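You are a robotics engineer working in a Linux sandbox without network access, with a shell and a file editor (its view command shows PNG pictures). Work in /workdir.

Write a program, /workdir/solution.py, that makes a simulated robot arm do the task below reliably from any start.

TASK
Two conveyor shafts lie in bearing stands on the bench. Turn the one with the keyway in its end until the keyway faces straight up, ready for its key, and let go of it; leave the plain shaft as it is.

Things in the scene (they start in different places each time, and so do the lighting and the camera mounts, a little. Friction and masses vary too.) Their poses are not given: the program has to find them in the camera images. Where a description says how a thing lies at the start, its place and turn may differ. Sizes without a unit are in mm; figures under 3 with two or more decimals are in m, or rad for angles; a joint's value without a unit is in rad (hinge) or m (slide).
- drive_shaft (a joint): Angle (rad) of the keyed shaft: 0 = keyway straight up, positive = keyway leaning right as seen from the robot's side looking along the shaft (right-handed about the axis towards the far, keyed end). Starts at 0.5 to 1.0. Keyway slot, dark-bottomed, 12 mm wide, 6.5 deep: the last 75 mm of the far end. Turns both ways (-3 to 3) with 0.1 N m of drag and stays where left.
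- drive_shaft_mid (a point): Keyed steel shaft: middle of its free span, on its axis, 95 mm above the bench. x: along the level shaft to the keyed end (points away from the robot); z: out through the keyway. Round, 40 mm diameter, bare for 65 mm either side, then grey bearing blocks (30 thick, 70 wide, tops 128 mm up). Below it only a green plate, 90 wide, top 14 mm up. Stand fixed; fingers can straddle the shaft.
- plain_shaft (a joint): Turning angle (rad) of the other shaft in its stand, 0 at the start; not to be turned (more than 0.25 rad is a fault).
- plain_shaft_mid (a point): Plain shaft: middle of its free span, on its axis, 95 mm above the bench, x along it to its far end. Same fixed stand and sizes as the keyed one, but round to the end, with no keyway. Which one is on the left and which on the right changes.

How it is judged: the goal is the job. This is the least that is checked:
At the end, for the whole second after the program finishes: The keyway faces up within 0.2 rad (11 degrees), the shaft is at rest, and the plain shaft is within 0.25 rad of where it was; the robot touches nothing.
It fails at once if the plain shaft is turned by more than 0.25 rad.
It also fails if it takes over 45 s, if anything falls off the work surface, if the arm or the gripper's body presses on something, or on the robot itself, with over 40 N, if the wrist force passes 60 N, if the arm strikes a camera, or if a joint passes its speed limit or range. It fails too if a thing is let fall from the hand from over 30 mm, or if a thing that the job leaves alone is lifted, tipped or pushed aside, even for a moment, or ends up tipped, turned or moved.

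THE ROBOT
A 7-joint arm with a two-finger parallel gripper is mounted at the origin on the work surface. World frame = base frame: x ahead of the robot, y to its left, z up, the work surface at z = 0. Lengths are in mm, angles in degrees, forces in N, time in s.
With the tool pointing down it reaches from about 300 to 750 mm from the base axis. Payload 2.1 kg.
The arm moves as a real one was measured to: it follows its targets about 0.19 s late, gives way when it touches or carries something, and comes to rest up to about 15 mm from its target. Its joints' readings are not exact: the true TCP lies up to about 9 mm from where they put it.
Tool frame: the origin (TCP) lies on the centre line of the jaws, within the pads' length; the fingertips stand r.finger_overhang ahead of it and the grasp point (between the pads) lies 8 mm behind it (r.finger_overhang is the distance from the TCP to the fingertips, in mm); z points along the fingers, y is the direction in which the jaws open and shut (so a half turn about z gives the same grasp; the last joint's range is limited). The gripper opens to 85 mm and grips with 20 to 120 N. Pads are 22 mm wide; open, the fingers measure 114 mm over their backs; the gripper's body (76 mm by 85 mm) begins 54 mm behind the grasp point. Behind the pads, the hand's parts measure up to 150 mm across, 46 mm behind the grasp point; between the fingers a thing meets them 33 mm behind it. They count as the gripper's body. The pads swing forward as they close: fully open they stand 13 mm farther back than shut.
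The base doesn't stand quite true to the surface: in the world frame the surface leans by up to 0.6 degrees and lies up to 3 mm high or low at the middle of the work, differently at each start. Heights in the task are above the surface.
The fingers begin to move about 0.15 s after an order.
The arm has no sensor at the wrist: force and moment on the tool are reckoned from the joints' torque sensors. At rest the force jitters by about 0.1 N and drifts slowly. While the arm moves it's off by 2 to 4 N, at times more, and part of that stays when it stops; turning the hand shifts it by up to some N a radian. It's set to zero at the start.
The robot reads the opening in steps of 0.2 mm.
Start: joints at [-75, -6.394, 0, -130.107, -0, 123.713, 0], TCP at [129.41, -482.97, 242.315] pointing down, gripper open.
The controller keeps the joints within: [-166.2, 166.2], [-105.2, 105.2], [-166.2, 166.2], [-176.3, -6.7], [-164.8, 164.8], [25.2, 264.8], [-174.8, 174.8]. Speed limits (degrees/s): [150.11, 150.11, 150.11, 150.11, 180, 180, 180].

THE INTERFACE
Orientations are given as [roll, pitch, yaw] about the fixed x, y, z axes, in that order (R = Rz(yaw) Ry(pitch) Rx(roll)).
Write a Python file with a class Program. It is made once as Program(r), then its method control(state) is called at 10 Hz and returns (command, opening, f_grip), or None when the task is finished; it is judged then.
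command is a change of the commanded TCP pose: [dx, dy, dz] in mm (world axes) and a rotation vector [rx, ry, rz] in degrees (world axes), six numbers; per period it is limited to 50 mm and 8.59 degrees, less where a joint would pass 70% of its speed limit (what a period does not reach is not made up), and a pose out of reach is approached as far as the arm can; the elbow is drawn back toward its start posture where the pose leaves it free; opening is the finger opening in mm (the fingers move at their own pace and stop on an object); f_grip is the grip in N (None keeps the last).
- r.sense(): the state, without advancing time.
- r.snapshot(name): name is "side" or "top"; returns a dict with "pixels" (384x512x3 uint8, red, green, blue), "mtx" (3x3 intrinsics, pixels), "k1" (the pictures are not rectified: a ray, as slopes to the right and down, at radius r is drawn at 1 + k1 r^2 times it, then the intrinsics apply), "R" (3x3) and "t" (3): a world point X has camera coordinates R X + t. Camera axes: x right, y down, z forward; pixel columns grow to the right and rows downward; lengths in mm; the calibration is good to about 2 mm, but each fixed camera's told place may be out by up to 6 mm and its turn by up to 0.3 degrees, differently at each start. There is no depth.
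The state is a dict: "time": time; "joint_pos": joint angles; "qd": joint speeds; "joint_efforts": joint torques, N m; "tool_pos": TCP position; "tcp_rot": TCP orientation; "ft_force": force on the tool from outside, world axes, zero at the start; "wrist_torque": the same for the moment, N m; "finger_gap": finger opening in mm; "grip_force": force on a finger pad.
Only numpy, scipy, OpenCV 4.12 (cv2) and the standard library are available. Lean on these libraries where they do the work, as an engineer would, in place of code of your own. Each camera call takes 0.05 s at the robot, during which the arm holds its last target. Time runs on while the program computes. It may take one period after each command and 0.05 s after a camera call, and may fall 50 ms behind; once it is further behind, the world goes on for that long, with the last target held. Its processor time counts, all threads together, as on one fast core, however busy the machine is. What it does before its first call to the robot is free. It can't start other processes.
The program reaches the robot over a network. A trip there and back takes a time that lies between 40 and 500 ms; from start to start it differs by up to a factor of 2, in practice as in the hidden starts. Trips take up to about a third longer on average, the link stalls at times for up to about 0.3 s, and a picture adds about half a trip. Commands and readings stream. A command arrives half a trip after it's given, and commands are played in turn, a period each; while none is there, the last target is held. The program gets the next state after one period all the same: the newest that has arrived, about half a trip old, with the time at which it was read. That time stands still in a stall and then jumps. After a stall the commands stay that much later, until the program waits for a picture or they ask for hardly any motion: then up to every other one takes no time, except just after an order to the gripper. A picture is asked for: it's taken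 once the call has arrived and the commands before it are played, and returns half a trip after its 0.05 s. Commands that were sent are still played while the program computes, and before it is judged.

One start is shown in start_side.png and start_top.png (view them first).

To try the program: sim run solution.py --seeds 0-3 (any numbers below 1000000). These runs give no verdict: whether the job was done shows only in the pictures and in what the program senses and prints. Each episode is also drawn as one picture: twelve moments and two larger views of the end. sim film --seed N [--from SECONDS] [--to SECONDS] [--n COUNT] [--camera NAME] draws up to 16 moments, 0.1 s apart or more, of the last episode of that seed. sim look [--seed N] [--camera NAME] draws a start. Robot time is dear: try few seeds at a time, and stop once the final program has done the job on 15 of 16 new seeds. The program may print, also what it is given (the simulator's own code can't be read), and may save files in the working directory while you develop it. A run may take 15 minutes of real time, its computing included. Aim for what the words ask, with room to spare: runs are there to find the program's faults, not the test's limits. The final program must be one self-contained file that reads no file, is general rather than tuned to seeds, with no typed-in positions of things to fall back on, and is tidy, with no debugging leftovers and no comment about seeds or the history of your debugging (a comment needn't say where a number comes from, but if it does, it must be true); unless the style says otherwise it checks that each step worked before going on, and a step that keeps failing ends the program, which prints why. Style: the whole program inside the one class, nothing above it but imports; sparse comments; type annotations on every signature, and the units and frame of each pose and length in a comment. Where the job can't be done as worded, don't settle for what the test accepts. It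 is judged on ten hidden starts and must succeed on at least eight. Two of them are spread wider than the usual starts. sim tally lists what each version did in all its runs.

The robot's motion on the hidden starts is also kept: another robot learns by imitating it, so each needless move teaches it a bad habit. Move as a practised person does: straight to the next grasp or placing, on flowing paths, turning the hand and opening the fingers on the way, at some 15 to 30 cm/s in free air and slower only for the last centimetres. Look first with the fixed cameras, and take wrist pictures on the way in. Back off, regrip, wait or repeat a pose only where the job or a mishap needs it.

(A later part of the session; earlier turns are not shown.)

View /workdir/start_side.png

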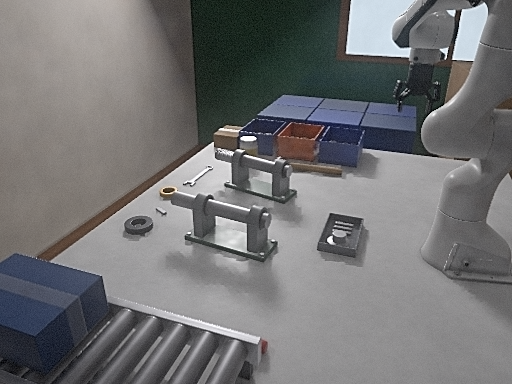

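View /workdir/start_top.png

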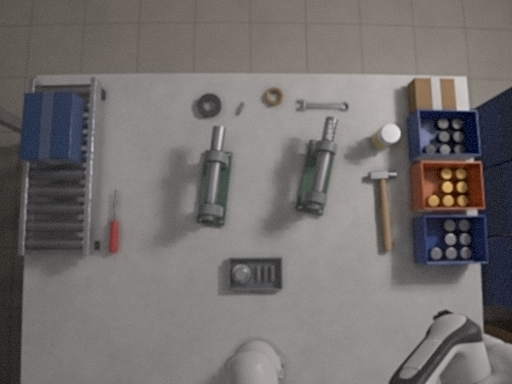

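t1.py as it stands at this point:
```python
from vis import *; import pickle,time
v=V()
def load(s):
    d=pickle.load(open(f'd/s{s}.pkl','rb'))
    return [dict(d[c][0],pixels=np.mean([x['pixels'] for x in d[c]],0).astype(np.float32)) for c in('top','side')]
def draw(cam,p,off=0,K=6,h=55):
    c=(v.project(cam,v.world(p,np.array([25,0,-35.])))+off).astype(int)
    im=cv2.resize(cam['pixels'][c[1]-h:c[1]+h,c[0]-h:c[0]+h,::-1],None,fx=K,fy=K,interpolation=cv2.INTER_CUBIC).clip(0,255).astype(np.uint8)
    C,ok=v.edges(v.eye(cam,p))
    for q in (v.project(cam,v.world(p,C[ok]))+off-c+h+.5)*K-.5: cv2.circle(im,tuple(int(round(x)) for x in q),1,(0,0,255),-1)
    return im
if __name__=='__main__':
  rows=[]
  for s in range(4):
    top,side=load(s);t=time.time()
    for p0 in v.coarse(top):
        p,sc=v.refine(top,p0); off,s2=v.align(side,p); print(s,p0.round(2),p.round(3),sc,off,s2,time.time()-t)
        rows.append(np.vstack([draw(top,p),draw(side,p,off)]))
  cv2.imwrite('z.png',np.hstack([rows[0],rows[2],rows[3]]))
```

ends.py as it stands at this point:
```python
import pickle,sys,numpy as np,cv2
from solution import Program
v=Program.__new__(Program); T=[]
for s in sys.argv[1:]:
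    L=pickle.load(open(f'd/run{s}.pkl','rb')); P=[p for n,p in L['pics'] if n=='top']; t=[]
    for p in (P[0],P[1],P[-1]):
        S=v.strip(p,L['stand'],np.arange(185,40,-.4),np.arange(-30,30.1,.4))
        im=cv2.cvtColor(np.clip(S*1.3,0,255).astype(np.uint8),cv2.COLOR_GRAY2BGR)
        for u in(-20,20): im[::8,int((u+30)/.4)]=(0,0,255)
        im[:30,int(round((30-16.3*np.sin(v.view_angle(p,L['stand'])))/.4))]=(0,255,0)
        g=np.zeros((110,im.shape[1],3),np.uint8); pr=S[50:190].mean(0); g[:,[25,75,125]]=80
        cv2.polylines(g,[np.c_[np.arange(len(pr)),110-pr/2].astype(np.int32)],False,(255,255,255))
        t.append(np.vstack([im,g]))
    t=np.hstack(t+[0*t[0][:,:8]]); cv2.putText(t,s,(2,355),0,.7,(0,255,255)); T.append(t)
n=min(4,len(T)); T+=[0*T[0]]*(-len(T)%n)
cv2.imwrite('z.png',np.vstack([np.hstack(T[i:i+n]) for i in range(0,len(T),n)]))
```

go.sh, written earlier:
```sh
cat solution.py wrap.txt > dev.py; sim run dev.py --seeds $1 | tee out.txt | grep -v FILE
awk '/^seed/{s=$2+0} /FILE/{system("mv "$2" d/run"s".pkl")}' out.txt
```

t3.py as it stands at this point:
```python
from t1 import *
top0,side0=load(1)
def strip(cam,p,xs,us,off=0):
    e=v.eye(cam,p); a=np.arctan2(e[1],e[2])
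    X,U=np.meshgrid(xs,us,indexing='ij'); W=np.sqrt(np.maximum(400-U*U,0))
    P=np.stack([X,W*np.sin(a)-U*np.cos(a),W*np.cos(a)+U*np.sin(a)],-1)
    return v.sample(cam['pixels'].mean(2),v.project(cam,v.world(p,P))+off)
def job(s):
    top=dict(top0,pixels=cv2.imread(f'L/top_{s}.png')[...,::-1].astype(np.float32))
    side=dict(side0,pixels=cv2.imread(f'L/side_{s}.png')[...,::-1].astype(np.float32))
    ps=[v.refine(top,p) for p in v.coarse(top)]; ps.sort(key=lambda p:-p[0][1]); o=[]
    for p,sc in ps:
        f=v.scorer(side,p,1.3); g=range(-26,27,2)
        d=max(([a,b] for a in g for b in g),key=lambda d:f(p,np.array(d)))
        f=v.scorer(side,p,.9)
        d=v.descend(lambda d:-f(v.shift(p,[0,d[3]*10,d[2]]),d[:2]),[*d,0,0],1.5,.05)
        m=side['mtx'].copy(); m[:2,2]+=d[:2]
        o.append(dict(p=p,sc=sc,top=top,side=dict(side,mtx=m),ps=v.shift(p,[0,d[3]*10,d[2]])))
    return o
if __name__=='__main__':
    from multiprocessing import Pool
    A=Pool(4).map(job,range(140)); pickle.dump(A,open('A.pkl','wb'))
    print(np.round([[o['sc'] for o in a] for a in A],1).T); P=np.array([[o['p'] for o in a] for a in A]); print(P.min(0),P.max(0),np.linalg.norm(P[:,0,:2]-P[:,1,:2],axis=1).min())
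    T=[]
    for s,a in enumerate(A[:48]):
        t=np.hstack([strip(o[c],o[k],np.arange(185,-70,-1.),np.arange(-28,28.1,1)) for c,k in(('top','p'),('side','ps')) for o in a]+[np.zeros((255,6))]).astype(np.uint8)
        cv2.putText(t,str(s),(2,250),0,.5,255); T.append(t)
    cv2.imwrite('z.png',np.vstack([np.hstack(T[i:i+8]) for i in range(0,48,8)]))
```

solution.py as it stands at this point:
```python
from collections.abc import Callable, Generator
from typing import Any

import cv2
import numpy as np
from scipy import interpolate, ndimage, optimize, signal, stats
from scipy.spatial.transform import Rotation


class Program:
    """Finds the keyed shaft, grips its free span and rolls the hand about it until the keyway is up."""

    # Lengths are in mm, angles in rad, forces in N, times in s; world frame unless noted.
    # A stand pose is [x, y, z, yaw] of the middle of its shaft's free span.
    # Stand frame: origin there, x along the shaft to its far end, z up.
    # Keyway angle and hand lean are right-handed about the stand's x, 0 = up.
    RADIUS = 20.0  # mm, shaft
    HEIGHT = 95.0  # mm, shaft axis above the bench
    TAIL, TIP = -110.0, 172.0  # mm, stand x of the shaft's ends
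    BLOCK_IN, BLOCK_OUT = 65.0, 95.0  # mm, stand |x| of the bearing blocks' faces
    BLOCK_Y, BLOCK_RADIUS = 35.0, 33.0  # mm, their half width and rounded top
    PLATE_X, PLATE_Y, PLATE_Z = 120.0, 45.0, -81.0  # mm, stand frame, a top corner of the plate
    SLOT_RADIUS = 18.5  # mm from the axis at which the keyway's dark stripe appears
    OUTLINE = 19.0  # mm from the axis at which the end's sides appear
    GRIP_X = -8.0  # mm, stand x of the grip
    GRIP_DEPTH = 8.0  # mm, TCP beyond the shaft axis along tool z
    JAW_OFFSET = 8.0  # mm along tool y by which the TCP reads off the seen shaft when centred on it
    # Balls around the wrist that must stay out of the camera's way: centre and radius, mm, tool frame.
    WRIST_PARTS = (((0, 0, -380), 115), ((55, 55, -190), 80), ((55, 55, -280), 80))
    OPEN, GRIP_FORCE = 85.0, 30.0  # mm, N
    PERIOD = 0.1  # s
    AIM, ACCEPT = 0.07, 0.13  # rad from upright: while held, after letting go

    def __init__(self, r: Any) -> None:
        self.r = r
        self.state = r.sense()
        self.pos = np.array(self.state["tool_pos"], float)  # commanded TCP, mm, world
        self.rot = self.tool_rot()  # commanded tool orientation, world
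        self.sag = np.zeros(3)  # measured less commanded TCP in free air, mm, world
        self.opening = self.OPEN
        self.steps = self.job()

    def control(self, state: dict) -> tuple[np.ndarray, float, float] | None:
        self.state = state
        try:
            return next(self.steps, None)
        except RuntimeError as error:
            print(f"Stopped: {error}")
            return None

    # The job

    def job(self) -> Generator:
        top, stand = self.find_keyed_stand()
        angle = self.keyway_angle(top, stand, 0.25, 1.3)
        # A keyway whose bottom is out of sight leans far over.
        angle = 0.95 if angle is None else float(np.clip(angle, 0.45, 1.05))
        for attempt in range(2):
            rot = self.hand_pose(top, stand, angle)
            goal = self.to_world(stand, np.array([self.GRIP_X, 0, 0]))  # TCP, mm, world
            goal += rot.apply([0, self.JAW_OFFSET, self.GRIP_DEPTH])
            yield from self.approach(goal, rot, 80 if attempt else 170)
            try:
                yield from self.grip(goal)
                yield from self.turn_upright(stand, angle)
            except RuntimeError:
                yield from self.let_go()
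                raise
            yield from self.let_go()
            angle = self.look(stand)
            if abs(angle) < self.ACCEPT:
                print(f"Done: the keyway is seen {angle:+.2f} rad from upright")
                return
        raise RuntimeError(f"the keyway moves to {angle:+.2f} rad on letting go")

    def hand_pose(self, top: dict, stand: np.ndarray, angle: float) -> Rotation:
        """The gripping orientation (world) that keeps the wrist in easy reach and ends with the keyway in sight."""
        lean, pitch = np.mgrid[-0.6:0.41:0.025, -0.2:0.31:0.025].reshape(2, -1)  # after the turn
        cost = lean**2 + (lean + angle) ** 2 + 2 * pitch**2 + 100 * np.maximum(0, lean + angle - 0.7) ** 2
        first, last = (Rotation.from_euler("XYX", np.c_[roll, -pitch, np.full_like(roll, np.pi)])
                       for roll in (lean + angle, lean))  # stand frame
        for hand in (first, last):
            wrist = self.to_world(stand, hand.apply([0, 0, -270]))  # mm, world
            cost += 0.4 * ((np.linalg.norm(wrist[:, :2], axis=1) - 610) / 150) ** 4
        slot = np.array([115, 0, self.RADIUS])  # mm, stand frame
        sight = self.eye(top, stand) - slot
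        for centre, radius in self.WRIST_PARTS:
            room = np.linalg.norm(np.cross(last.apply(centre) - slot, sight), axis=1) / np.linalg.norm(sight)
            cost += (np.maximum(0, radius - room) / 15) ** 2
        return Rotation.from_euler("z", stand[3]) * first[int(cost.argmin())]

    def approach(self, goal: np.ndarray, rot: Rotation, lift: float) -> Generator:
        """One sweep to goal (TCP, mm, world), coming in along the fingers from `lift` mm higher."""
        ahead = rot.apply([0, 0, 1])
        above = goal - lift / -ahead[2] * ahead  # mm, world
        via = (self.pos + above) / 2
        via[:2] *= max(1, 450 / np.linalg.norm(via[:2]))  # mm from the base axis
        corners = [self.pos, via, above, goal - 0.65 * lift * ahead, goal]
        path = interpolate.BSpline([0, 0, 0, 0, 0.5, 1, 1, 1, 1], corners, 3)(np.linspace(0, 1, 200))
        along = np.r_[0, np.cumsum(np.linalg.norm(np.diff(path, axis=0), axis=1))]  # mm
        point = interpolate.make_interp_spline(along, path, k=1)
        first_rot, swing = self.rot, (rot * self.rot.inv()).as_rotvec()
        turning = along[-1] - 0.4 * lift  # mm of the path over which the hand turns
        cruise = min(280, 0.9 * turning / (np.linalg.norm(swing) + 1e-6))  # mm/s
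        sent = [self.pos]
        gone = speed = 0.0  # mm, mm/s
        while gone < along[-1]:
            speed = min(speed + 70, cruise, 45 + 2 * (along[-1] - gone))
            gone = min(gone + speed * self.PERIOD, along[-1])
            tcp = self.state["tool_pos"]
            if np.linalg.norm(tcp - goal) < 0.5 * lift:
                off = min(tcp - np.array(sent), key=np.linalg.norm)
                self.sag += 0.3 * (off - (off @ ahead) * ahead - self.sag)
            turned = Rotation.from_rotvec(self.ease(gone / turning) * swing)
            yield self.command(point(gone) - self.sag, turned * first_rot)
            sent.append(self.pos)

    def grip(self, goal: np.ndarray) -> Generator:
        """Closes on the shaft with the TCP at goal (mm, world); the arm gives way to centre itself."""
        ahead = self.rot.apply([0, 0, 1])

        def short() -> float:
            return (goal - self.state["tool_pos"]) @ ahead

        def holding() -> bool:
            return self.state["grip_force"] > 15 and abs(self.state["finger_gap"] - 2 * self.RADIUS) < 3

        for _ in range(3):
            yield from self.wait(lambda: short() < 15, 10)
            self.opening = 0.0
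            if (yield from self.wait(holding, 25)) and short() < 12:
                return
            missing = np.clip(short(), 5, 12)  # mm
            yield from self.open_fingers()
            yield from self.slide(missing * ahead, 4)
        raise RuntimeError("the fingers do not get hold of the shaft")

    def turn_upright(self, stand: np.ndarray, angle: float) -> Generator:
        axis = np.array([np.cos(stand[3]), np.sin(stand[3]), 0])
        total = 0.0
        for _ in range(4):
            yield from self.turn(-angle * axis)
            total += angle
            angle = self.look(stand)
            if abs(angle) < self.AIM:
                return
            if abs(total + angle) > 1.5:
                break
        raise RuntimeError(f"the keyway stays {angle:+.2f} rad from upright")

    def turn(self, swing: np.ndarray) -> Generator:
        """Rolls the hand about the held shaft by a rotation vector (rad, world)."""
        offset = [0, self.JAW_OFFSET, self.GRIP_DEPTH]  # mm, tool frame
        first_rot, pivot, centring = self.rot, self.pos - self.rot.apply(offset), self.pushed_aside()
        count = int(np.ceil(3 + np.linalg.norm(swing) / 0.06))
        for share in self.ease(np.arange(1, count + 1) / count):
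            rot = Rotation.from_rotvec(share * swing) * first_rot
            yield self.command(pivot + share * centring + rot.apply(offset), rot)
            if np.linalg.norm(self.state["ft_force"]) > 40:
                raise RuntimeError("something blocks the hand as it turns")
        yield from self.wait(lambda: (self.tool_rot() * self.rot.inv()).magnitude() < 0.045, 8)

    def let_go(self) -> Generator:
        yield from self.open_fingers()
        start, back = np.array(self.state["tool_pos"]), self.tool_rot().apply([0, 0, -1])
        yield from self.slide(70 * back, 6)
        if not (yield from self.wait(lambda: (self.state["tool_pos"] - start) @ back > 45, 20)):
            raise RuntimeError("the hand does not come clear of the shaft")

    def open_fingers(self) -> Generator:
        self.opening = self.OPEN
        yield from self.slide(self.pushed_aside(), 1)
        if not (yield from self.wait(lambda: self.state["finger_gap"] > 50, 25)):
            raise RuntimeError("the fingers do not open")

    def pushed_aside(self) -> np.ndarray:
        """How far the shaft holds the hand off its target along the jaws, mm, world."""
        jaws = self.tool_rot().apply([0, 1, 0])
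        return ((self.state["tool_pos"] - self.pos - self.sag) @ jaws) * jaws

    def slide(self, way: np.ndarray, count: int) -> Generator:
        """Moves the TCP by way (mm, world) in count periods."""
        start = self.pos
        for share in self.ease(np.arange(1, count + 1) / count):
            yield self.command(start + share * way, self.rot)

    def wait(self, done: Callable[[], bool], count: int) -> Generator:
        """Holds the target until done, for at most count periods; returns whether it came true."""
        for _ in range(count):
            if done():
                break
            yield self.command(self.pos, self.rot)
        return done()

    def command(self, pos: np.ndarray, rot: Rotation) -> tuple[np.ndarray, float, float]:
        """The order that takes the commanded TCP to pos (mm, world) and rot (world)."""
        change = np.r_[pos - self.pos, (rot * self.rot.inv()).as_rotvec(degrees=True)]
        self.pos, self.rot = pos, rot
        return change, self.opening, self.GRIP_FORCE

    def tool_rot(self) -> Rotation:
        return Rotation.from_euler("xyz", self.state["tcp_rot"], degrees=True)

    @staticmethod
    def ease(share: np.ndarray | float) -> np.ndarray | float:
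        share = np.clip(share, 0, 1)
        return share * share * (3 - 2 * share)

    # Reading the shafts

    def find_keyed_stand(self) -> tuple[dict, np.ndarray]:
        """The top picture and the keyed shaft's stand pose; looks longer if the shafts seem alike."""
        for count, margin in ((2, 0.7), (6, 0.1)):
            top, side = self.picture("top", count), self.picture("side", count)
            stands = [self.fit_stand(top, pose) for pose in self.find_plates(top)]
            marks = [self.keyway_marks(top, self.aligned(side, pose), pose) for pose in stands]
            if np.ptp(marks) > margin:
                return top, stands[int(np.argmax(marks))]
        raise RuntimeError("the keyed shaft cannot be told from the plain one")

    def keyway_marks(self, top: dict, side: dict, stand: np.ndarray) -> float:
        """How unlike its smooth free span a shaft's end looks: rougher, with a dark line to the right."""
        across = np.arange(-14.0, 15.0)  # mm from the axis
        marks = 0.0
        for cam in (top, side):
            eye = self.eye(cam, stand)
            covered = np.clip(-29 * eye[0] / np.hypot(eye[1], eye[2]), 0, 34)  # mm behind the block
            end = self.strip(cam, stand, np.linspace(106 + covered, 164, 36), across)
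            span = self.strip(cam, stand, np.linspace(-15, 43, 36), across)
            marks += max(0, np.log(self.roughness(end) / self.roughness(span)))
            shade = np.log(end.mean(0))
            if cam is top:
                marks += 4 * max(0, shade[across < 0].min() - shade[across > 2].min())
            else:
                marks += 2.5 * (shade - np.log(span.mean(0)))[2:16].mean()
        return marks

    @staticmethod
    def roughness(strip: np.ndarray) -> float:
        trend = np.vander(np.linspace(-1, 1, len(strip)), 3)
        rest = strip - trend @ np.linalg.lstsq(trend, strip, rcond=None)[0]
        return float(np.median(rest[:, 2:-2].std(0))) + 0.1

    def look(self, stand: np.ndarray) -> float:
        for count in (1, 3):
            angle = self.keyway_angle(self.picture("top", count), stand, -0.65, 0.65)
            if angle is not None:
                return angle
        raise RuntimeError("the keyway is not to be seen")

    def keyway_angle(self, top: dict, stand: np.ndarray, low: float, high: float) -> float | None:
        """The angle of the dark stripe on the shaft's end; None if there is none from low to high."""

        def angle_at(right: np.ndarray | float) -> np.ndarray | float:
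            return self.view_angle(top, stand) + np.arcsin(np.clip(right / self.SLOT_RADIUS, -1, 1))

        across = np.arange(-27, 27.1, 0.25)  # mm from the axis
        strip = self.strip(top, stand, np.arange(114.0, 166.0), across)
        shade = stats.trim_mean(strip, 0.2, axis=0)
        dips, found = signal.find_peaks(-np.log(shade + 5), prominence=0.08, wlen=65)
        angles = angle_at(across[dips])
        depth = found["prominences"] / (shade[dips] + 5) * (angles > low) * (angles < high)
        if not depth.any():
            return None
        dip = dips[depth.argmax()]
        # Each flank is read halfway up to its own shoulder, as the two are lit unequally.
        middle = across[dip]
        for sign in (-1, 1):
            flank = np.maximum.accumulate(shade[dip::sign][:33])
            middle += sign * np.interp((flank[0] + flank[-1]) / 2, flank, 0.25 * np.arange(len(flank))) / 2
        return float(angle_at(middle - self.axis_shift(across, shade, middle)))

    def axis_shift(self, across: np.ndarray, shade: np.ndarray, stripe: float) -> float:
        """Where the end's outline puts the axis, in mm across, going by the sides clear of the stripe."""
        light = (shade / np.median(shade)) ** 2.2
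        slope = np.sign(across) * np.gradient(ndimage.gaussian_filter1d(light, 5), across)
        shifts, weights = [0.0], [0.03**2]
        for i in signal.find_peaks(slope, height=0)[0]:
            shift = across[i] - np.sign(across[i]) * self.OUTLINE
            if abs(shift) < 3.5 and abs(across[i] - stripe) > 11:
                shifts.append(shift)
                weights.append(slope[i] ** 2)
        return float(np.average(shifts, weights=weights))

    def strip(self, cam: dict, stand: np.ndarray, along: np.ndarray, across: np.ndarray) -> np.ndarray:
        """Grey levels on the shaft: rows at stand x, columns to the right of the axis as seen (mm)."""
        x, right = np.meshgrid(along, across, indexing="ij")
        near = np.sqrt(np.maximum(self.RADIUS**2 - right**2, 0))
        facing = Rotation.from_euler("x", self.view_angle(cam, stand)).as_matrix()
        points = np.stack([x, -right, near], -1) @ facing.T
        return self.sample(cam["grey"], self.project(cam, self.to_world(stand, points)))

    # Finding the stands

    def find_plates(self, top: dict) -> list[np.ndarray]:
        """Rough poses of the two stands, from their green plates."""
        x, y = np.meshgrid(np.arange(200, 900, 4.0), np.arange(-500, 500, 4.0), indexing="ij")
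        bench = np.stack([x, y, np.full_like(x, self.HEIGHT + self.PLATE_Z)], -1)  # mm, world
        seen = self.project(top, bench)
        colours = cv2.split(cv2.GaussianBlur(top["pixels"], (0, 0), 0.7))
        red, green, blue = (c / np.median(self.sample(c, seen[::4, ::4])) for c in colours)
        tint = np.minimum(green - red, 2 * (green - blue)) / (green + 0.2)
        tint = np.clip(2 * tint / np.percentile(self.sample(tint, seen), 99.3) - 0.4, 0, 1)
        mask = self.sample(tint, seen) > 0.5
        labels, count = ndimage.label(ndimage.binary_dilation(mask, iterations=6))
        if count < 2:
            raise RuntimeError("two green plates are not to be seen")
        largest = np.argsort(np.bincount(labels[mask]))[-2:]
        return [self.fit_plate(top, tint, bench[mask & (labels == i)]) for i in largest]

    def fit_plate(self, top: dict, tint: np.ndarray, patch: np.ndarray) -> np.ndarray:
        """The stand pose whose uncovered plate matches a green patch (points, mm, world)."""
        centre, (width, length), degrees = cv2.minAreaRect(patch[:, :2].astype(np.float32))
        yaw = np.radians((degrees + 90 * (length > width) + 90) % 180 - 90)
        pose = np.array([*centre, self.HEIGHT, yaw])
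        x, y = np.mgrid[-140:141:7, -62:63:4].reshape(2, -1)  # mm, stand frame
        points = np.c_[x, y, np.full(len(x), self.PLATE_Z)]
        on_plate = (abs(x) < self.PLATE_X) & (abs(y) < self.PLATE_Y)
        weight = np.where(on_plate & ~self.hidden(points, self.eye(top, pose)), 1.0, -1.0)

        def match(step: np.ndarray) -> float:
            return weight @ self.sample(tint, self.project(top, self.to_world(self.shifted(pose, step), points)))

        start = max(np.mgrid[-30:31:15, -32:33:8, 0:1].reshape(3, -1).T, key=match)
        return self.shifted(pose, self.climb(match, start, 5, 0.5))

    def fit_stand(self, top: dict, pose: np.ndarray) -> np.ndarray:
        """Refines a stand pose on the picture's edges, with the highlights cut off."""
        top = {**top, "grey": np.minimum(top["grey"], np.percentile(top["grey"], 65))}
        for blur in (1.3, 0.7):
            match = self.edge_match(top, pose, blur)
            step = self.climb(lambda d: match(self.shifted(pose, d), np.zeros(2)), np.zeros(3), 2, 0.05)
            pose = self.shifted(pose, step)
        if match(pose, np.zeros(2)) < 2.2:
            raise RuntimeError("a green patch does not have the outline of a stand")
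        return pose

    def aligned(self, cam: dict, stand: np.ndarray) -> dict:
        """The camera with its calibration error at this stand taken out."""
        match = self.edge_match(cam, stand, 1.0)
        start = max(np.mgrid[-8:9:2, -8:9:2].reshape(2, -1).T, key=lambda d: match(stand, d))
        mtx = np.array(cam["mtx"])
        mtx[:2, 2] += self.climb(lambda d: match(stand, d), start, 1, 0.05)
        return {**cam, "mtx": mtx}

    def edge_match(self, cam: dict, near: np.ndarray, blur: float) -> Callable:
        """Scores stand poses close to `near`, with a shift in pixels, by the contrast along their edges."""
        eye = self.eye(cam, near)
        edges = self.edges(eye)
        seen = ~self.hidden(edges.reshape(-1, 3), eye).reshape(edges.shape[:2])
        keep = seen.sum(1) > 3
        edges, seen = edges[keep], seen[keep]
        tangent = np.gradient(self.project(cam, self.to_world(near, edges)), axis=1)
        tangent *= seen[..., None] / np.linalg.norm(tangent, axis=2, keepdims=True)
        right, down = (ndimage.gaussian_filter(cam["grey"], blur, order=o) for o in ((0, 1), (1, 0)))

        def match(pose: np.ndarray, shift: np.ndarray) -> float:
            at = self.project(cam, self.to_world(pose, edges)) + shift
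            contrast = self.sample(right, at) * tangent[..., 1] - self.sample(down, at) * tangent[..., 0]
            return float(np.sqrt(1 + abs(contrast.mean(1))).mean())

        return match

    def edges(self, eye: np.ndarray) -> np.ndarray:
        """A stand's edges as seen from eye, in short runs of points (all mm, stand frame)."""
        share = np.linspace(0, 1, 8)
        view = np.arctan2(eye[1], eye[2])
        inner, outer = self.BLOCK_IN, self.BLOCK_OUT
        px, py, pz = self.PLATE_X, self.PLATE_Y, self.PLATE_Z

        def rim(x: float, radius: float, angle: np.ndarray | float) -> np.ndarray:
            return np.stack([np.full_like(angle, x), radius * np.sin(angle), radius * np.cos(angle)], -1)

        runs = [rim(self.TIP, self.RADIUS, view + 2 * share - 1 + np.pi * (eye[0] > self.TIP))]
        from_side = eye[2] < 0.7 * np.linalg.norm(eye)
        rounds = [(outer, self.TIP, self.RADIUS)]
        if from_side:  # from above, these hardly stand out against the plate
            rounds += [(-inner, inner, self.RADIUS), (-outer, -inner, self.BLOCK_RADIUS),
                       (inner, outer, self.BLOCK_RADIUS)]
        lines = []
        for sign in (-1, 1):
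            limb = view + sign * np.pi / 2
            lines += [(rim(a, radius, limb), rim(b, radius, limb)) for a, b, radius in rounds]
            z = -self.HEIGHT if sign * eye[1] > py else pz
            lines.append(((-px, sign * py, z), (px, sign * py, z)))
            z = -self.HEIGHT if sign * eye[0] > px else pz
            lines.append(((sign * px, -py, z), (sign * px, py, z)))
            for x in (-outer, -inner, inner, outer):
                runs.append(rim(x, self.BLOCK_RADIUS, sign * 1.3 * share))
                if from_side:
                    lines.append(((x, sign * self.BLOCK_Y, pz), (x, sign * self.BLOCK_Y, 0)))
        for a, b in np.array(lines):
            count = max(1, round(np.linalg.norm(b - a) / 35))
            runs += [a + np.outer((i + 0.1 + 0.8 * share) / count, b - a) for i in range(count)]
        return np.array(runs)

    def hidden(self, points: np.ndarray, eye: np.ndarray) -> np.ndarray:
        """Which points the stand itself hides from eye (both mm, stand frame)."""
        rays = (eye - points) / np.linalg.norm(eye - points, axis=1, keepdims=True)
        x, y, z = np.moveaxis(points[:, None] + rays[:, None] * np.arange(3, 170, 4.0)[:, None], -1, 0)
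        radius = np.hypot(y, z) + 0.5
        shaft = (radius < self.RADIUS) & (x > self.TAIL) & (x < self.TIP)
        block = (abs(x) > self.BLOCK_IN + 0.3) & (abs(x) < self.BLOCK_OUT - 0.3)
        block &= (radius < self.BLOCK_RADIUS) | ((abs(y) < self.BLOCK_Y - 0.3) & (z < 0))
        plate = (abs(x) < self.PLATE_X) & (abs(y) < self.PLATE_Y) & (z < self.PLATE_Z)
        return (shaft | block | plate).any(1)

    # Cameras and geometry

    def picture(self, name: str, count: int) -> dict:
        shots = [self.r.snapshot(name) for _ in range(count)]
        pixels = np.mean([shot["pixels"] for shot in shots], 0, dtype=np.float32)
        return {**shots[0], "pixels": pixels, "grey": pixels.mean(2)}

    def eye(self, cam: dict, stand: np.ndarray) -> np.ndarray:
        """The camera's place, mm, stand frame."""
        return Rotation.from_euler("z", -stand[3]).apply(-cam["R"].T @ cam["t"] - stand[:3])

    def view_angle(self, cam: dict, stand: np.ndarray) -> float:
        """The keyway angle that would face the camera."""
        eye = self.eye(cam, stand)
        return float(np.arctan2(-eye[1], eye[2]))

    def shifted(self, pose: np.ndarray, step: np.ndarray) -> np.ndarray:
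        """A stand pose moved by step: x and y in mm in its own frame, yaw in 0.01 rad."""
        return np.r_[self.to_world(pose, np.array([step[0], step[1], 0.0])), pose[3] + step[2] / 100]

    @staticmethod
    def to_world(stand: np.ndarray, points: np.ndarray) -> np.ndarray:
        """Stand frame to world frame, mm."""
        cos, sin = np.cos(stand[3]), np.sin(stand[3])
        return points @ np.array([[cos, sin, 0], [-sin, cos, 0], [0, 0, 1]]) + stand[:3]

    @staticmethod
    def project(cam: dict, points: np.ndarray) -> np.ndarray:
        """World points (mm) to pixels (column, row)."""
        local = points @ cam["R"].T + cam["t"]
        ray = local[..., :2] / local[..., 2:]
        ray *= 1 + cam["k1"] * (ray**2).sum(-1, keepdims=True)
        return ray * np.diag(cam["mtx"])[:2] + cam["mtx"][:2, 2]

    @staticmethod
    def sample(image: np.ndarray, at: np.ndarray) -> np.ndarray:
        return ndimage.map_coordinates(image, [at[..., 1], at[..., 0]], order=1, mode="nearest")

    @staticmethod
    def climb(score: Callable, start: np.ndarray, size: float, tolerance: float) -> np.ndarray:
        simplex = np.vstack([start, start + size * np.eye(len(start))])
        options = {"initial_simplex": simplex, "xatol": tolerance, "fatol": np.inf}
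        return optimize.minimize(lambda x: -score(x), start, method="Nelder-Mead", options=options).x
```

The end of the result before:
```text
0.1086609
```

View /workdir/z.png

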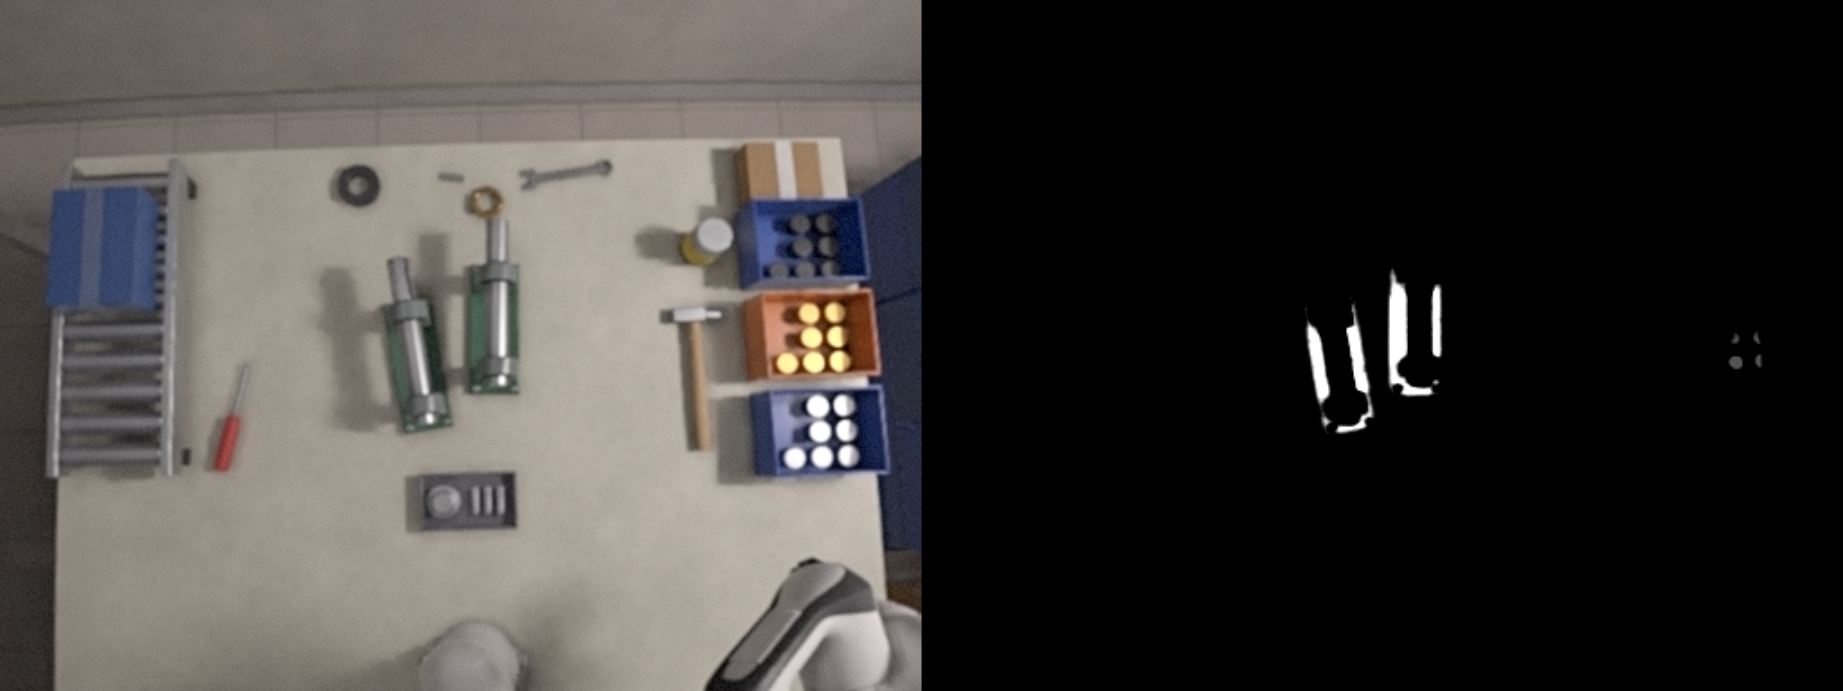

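```bash
cd /workdir; python3 - <<'E'
s=open('solution.py').read()
a=s.index("        labels, count = ndimage");b=s.index("    def fit_plate")
s=s[:a]+'''        labels = ndimage.label(ndimage.binary_dilation(mask, iterations=4))[0][mask]
        points = bench[mask][np.bincount(labels)[labels] > 40, :2].astype(np.float32)
        return [self.fit_plate(top, tint, patch) for patch in self.split(points)]

    @staticmethod
    def split(points: np.ndarray) -> list[np.ndarray]:
        """Cuts points (x, y in mm, world) along a straight gap into the two most compact patches."""
        cuts = []
        for angle in np.radians(np.arange(0, 180, 4)):
            along = points @ [np.cos(angle), np.sin(angle)]
            order = along.argsort()
            gaps = np.flatnonzero(np.diff(along[order]) > 6) + 1
            cuts += [np.split(points[order], [i]) for i in gaps if 80 < i < len(points) - 80]
        if not cuts:
            raise RuntimeError("two green plates are not to be seen")
        return min(cuts, key=lambda cut: sum(np.prod(cv2.minAreaRect(patch)[1]) ** 2 for patch in cut))

'''+s[b:]
s=s.replace("cv2.minAreaRect(patch[:, :2].astype(np.float32))","cv2.minAreaRect(patch)").replace("green patch (points, mm, world)","green patch (x, y in mm, world)")
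open('solution.py','w').write(s)
E
for s in $(seq 140 339); do sim look --seed $s --camera top | sed 's/picture: //' | xargs -I{} mv {} L/top_$s.png; done
cat > t17.py <<'E'
import numpy as np,cv2
from solution import Program
from t1 import load
from multiprocessing import Pool
np.set_printoptions(precision=2,suppress=True,linewidth=170)
v=Program.__new__(Program); top=load(1)[0]
def job(s):
    top['pixels']=cv2.imread(f'L/top_{s}.png')[...,::-1].astype(np.float32); top['grey']=top['pixels'].mean(2)
    try: P0=v.find_plates(top); P=[v.fit_stand(top,p) for p in P0]
    except RuntimeError as e: print(s,e); return [s,0,0,0,0]
    t=dict(top,grey=np.minimum(top['grey'],np.percentile(top['grey'],65))); c=[]
    for a,b in(P,P[::-1]):
        x=np.arange(-110,173.); r=np.where(abs(abs(x)-80)<=15,35,20); W=v.to_world(b,np.vstack([np.c_[x,r,0*x],np.c_[x,-r,0*x]]))-a[:3]
        W=v.to_world(np.array([0,0,0,-a[3]]),W); m=abs(W[:,0]+8)<40; c.append(abs(W[m,1]).min() if m.any() else 999)
    return s,min(v.edge_match(t,p,.7)(p,0) for p in P),max(np.linalg.norm(p-q) for p,q in zip(P,P0)),min(c),np.linalg.norm(P[0]-P[1])
X=np.array(Pool(4).map(job,[*range(340),1003]))
for k,sg in((1,1),(2,-1),(3,1)): print(X[np.argsort(sg*X[:,k])[:6]])
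E
OMP_NUM_THREADS=1 python3 t17.py
```

```text
[[ 71.     2.45   2.38 331.8  400.01]
 [212.     2.64   3.59 470.17 496.94]
 [248.     2.67   4.14 517.06 547.66]
 [ 54.     2.69   7.02 425.15 432.53]
 [146.     2.7    5.44 343.35 353.11]
 [215.     2.74   4.42 300.1  371.48]]
[[280.     3.     7.74 472.55 470.43]
 [318.     3.06   7.46 285.39 330.81]
 [133.     2.79   7.2  474.36 515.63]
 [ 54.     2.69   7.02 425.15 432.53]
 [140.     3.48   6.39 509.65 536.9 ]
 [ 55.     3.44   6.   277.51 343.61]]
[[ 306.      2.95    1.85   73.2   208.86]
 [1003.      3.35    2.54   94.41  153.92]
 [ 328.      3.63    3.52  100.07  231.45]
 [ 315.      3.35    2.91  100.4   213.37]
 [ 142.      2.78    2.73  124.71  194.94]
 [ 286.      3.54    2.04  125.39  152.36]]
```

```bash
cd /workdir; python3 - <<'E'
s=open('solution.py').read()
s=s.replace("    GRIP_X = -8.0  # mm, stand x of the grip\n","")
s=s.replace('''    # Balls around the wrist that must stay out of the camera's way: centre and radius, mm, tool frame.
''','''    # Balls around parts of the robot: centre and radius, mm, tool axes from the grasp point.
    HAND_PARTS = (((0, 58, -46), 35), ((0, -58, -46), 35), ((0, 48, 0), 27), ((0, -48, 0), 27))
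''')
s=s.replace("top, stand = self.find_keyed_stand()","top, stand, other = self.find_stands()")
s=s.replace('''            rot = self.hand_pose(top, stand, angle)
            goal = self.to_world(stand, np.array([self.GRIP_X, 0, 0]))  # TCP, mm, world
            goal += rot.apply([0, self.JAW_OFFSET, self.GRIP_DEPTH])
''','''            goal, rot = self.plan_grip(top, stand, other, angle)
''')
a=s.index("    def hand_pose");b=s.index("    def approach")
s=s[:a]+'''    def plan_grip(self, top: dict, stand: np.ndarray, other: np.ndarray, angle: float) -> tuple[np.ndarray, Rotation]:
        """The TCP pose (mm, world) for a turn in easy reach, clear of the other stand, with the keyway in sight."""
        # Candidates: lean after the turn, backward pitch, stand x of the grip (mm).
        lean, pitch, x = np.mgrid[-0.7:0.41:0.05, -0.2:0.31:0.05, -24:25:8].reshape(3, -1)
        grasp = np.outer(x, [1, 0, 0])  # mm, stand frame
        first, last = (Rotation.from_euler("XYX", np.c_[roll, -pitch, np.full_like(roll, np.pi)])
                       for roll in (lean + angle, lean))  # stand frame
        cost = lean**2 + (lean + angle) ** 2 + 2 * pitch**2 + 100 * np.maximum(0, lean + angle - 0.7) ** 2
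        cost += ((x - self.BLOCK_RADIUS * pitch) / 20) ** 4
        along = np.arange(self.TAIL, self.TIP, 10)  # mm, other stand's x
        spine = self.to_world(other, np.outer(along, [1, 0, 0]))  # mm, world
        girth = np.where((abs(along) > self.BLOCK_IN) & (abs(along) < self.BLOCK_OUT), self.BLOCK_Y, self.RADIUS)
        for hand in (first, last):
            wrist = self.to_world(stand, grasp + hand.apply([0, 0, -270]))  # mm, world
            cost += 0.4 * ((np.linalg.norm(wrist[:, :2], axis=1) - 600) / 150) ** 4
            for centre, radius in self.HAND_PARTS:
                room = (distance.cdist(self.to_world(stand, grasp + hand.apply(centre)), spine) - girth).min(1)
                cost += (np.maximum(0, radius - room) / 5) ** 2
        slot = np.array([120, 0, self.RADIUS])  # mm, stand frame
        sight = self.eye(top, stand) - slot
        sight /= np.linalg.norm(sight)
        for centre, radius in self.WRIST_PARTS:
            room = np.linalg.norm(np.cross(grasp + last.apply(centre) - slot, sight), axis=1)
            cost += (np.maximum(0, radius - room) / 15) ** 2
        best = int(cost.argmin())
        rot = Rotation.from_euler("z", stand[3]) * first[best]
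        return self.to_world(stand, grasp[best]) + rot.apply([0, self.JAW_OFFSET, self.GRIP_DEPTH]), rot

'''+s[b:]
s=s.replace('''find_keyed_stand(self) -> tuple[dict, np.ndarray]:
        """The top picture and the keyed shaft's stand pose;''','''find_stands(self) -> tuple[dict, np.ndarray, np.ndarray]:
        """The top picture and the keyed and plain shafts' stand poses;''')
s=s.replace("return top, stands[int(np.argmax(marks))]","return top, stands[np.argmax(marks)], stands[np.argmin(marks)]")
s=s.replace("from scipy.spatial.transform","from scipy.spatial import distance\nfrom scipy.spatial.transform").replace("< 2.2:","< 2.0:")
open('solution.py','w').write(s)
E
sed -i 's/P.GRIP_X/0/' summ.py;  S="306 1003 328"; for s in $S; do sh go.sh $s | grep -v 'angle\|printed\|1 run'; done; python3 summ.py $S; python3 ends.py $S; python3 -c "
import cv2,glob,numpy as np
a=np.hstack([cv2.imread(sorted(glob.glob(f'pics/film_*_{s}.png'))[-1])[675:,70:531] for s in (306,1003,328)])
cv2.imwrite('z.png',np.vstack([a,cv2.imread('z.png')]))"
```

View /workdir/z.png

```text
seed 306: ran (10.4 s, 0.11 s of it while the program computed)
  peaks (forces smoothed over 0.04 s; joint_speed as a share of its limit): {'wrist_N': 10.45, 'joint_speed': 0.28}
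    stand [488.86 -97.91  95.     0.64] marks 1.16
    stand [ 5.8451e+02  8.7580e+01  9.5000e+01 -2.1000e-01] marks 0.23
    Done: the keyway is seen -0.05 rad from upright
seed 306 drawn, picture: /workdir/pics/film_34_306.png
seed 1003: ran (11.62 s, 0.09 s of it while the program computed)
  peaks (forces smoothed over 0.04 s; joint_speed as a share of its limit): {'wrist_N': 10.41, 'joint_speed': 0.35}
    stand [ 5.9089e+02 -5.1720e+01  9.5000e+01 -6.0000e-02] marks 0.77
    stand [5.2866e+02 8.7620e+01 9.5000e+01 1.4000e-01] marks 2.73
    Done: the keyway is seen +0.01 rad from upright
seed 1003 drawn, picture: /workdir/pics/film_35_1003.png
seed 328: ran (12.84 s, 0.09 s of it while the program computed)
  peaks (forces smoothed over 0.04 s; joint_speed as a share of its limit): {'wrist_N': 9.93, 'joint_speed': 0.23}
    stand [ 549.13 -122.96   95.      0.56] marks 0.28
    stand [ 6.4946e+02  7.5030e+01  9.5000e+01 -4.0000e-02] marks 2.10
    Done: the keyway is seen +0.01 rad from upright
seed 328 drawn, picture: /workdir/pics/film_36_328.png
306 [  -0.9    8.4    9.6] lean 0.68 pitch 0.09 [   2.3    8.0   13.2] lean -0.08 pitch 0.10 gap 39.3 [0.77, -0.07, -0.05]
     edges -18.1(9) 20.5(15) -18.6(9) 21.3(13) side reading 0.09
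1003 [  -2.6    9.1    8.9] lean 0.24 pitch 0.04 [  -1.1    5.4   14.1] lean -0.67 pitch 0.05 gap 39.3 [0.84, 0.09, 0.04, 0.01]
     edges -19.8(14) 16.7(9) -20.3(13) 23.9(-0) side reading 0.04
328 [   0.7    8.4    7.6] lean 0.12 pitch 0.09 [   2.2    5.6   10.5] lean -0.65 pitch 0.10 gap 39.1 [0.72, 0.08, 0.01, 0.01]
     edges -18.3(18) 16.9(17) -18.3(19) 21.7(4) side reading 0.11
```

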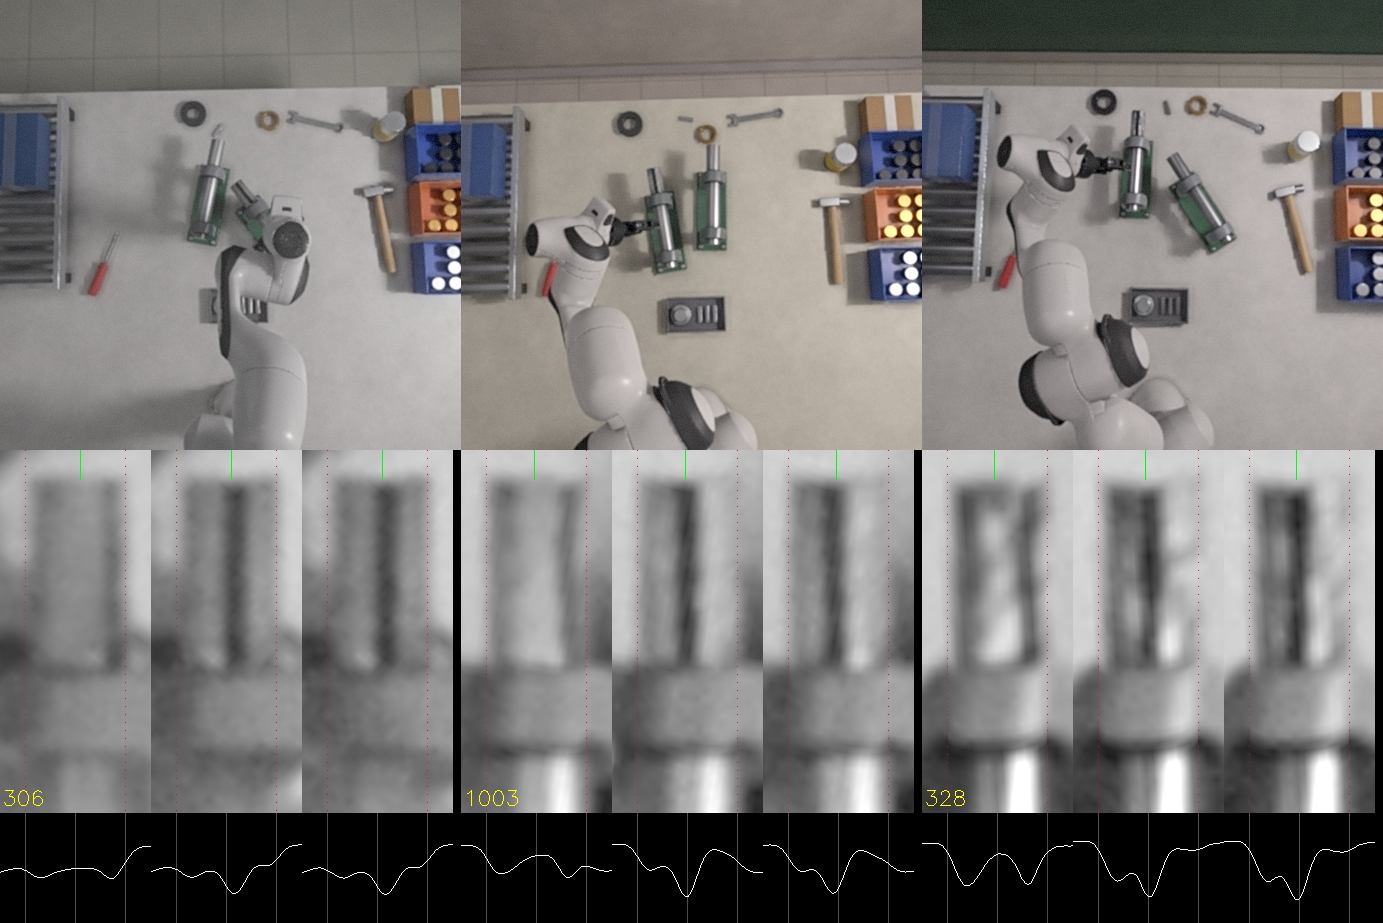

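```bash
cd /workdir; sim run solution.py --seeds 2000-2007 | grep -v 'printed\|drawn' | tee f1.txt; [ $(grep -c Done f1.txt) -ge 8 ] && sim run solution.py --seeds 2008-2015 | grep -v 'printed\|drawn'; python3 -c "
import cv2,glob,numpy as np
T=[cv2.resize(cv2.imread(f)[755:995,150:450],None,fx=1.6,fy=1.6,interpolation=cv2.INTER_CUBIC) for f in sorted(glob.glob('pics/film_*_20??.png'))]
T+=[0*T[0]]*(-len(T)%4);print(len(T))
cv2.imwrite('z.png',np.vstack([np.hstack(T[i:i+4]) for i in range(0,len(T),4)]))"; sim tally
```

View /workdir/z.png

```text
seed 2000: ran (8.56 s, 0.1 s of it while the program computed)
  peaks (forces smoothed over 0.04 s; joint_speed as a share of its limit): {'wrist_N': 11.45, 'joint_speed': 0.24}
    Done: the keyway is seen -0.00 rad from upright
seed 2001: ran (11.56 s, 0.1 s of it while the program computed)
  peaks (forces smoothed over 0.04 s; joint_speed as a share of its limit): {'wrist_N': 10.94, 'joint_speed': 0.27}
    Done: the keyway is seen +0.01 rad from upright
seed 2002: ran (9.91 s, 0.09 s of it while the program computed)
  peaks (forces smoothed over 0.04 s; joint_speed as a share of its limit): {'wrist_N': 13.11, 'joint_speed': 0.27}
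    Done: the keyway is seen -0.00 rad from upright
seed 2003: ran (11.2 s, 0.11 s of it while the program computed)
  peaks (forces smoothed over 0.04 s; joint_speed as a share of its limit): {'wrist_N': 9.7, 'joint_speed': 0.57}
    Done: the keyway is seen -0.05 rad from upright
seed 2004: ran (9.69 s, 0.08 s of it while the program computed)
  peaks (forces smoothed over 0.04 s; joint_speed as a share of its limit): {'wrist_N': 11.76, 'joint_speed': 0.29}
    Done: the keyway is seen +0.05 rad from upright
seed 2005: ran (11.03 s, 0.09 s of it while the program computed)
  peaks (forces smoothed over 0.04 s; joint_speed as a share of its limit): {'wrist_N': 12.6, 'joint_speed': 0.28}
    Done: the keyway is seen -0.02 rad from upright
seed 2006: ran (10.62 s, 0.1 s of it while the program computed)
  peaks (forces smoothed over 0.04 s; joint_speed as a share of its limit): {'wrist_N': 8.76, 'joint_speed': 0.35}
    Done: the keyway is seen +0.05 rad from upright
seed 2007: ran (9.15 s, 0.1 s of it while the program computed)
  peaks (forces smoothed over 0.04 s; joint_speed as a share of its limit): {'wrist_N': 4.93, 'joint_speed': 0.29}
    Done: the keyway is seen +0.05 rad from upright
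8 run
seed 2008: ran (9.98 s, 0.09 s of it while the program computed)
  peaks (forces smoothed over 0.04 s; joint_speed as a share of its limit): {'wrist_N': 10.23, 'joint_speed': 0.28}
    Done: the keyway is seen -0.01 rad from upright
seed 2009: ran (11.06 s, 0.1 s of it while the program computed)
  peaks (forces smoothed over 0.04 s; joint_speed as a share of its limit): {'wrist_N': 9.67, 'joint_speed': 0.29}
    Done: the keyway is seen +0.06 rad from upright
seed 2010: ran (11.8 s, 0.08 s of it while the program computed)
  peaks (forces smoothed over 0.04 s; joint_speed as a share of its limit): {'wrist_N': 10.82, 'joint_speed': 0.27}
    Done: the keyway is seen +0.01 rad from upright
seed 2011: ran (8.99 s, 0.09 s of it while the program computed)
  peaks (forces smoothed over 0.04 s; joint_speed as a share of its limit): {'wrist_N': 12.41, 'joint_speed': 0.32}
    Done: the keyway is seen +0.01 rad from upright
seed 2012: ran (10.53 s, 0.09 s of it while the program computed)
  peaks (forces smoothed over 0.04 s; joint_speed as a share of its limit): {'wrist_N': 12.31, 'joint_speed': 0.29}
    Done: the keyway is seen +0.03 rad from upright
seed 2013: ran (10.55 s, 0.08 s of it while the program computed)
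  peaks (forces smoothed over 0.04 s; joint_speed as a share of its limit): {'wrist_N': 14.86, 'joint_speed': 0.27}
    Done: the keyway is seen -0.04 rad from upright
seed 2014: ran (11.42 s, 0.08 s of it while the program computed)
  peaks (forces smoothed over 0.04 s; joint_speed as a share of its limit): {'wrist_N': 11.5, 'joint_speed': 0.31}
    Done: the keyway is seen +0.01 rad from upright
seed 2015: ran (12.04 s, 0.08 s of it while the program computed)
  peaks (forces smoothed over 0.04 s; joint_speed as a share of its limit): {'wrist_N': 12.14, 'joint_speed': 0.41}
    Done: the keyway is seen -0.02 rad from upright
8 run
16
version 1, grab.py: 4 runs, on seeds 0-3; peak wrist force 0 N, highest fall 0 mm, largest shift of a thing to be left alone 0 mm
version 2, dev.py: 2 runs, on seeds 0-1; peak wrist force 14 N, highest fall 0 mm, largest shift of a thing to be left alone 0 mm
version 3, dev.py: 4 runs, on seeds 2-5; peak wrist force 12 N, highest fall 0 mm, largest shift of a thing to be left alone 0 mm
version 4, sweep.py: 2 runs, on seeds 2-3; peak wrist force 11 N, highest fall 0 mm, largest shift of a thing to be left alone 0 mm
version 5, dev.py: 6 runs, on seeds 6-11; peak wrist force 13 N, highest fall 0 mm, largest shift of a thing to be left alone 0 mm
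version 6, dev.py: 7 runs, on seeds 12,18,21,35,46,72,139; peak wrist force 13 N, highest fall 0 mm, largest shift of a thing to be left alone 0 mm
version 7, solution.py: 8 runs, on seeds 1000-1007; peak wrist force 14 N, highest fall 0 mm, largest shift of a thing to be left alone 0 mm
version 8, dev.py: 3 runs, on seeds 306,328,1003; peak wrist force 10 N, highest fall 0 mm, largest shift of a thing to be left alone 0 mm
version 9, solution.py as it stands: 16 runs, on seeds 2000-2015; peak wrist force 15 N, highest fall 0 mm, largest shift of a thing to be left alone 0 mm
```

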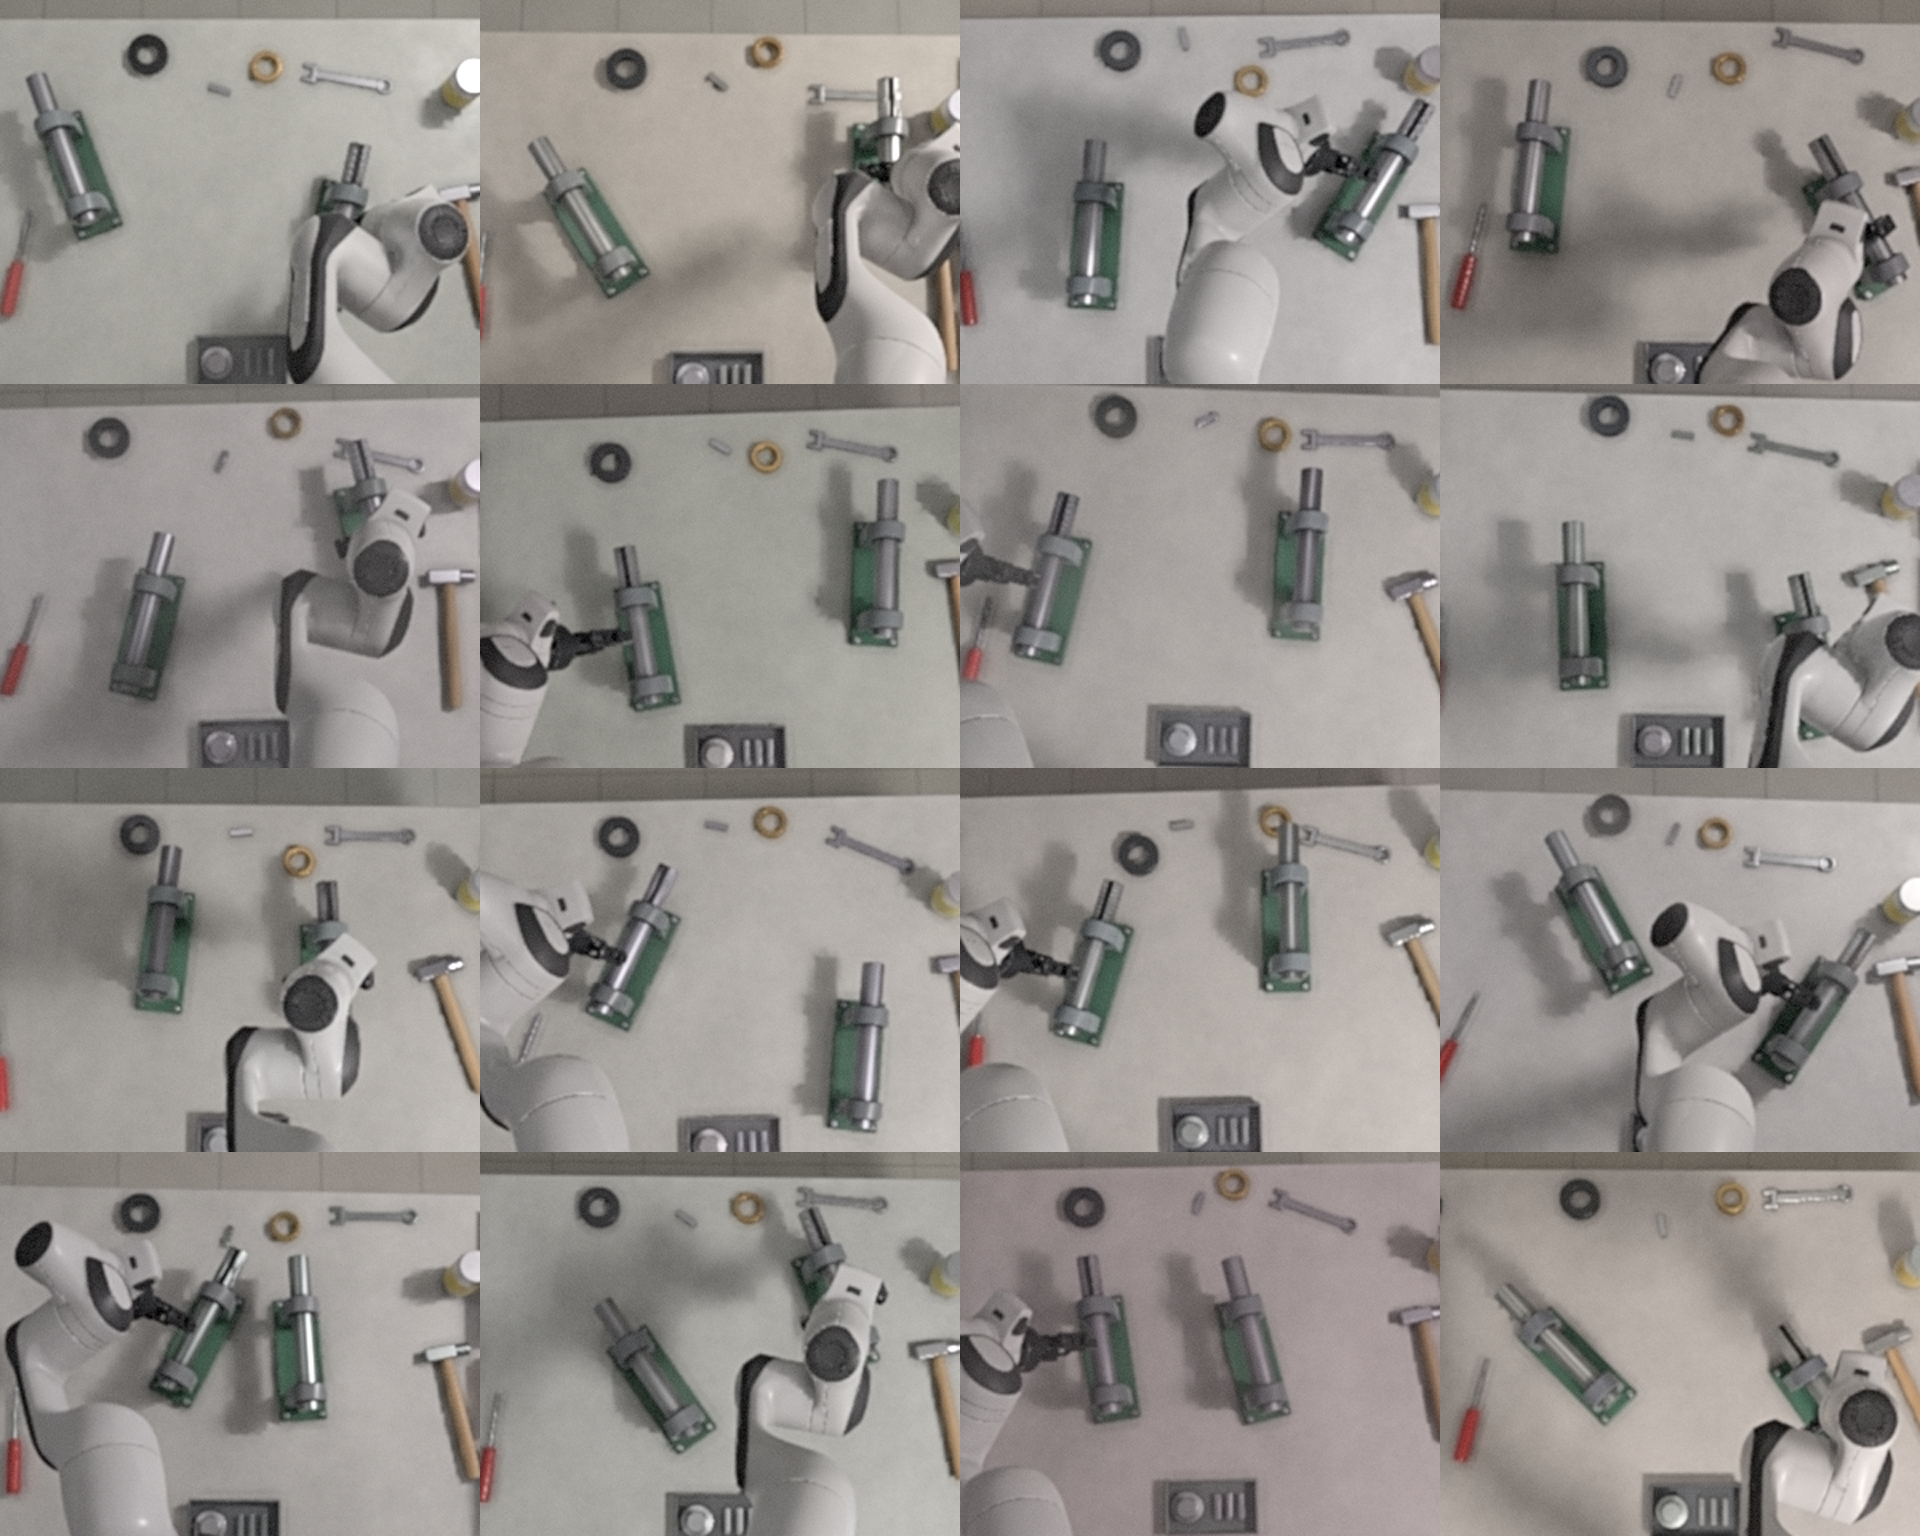

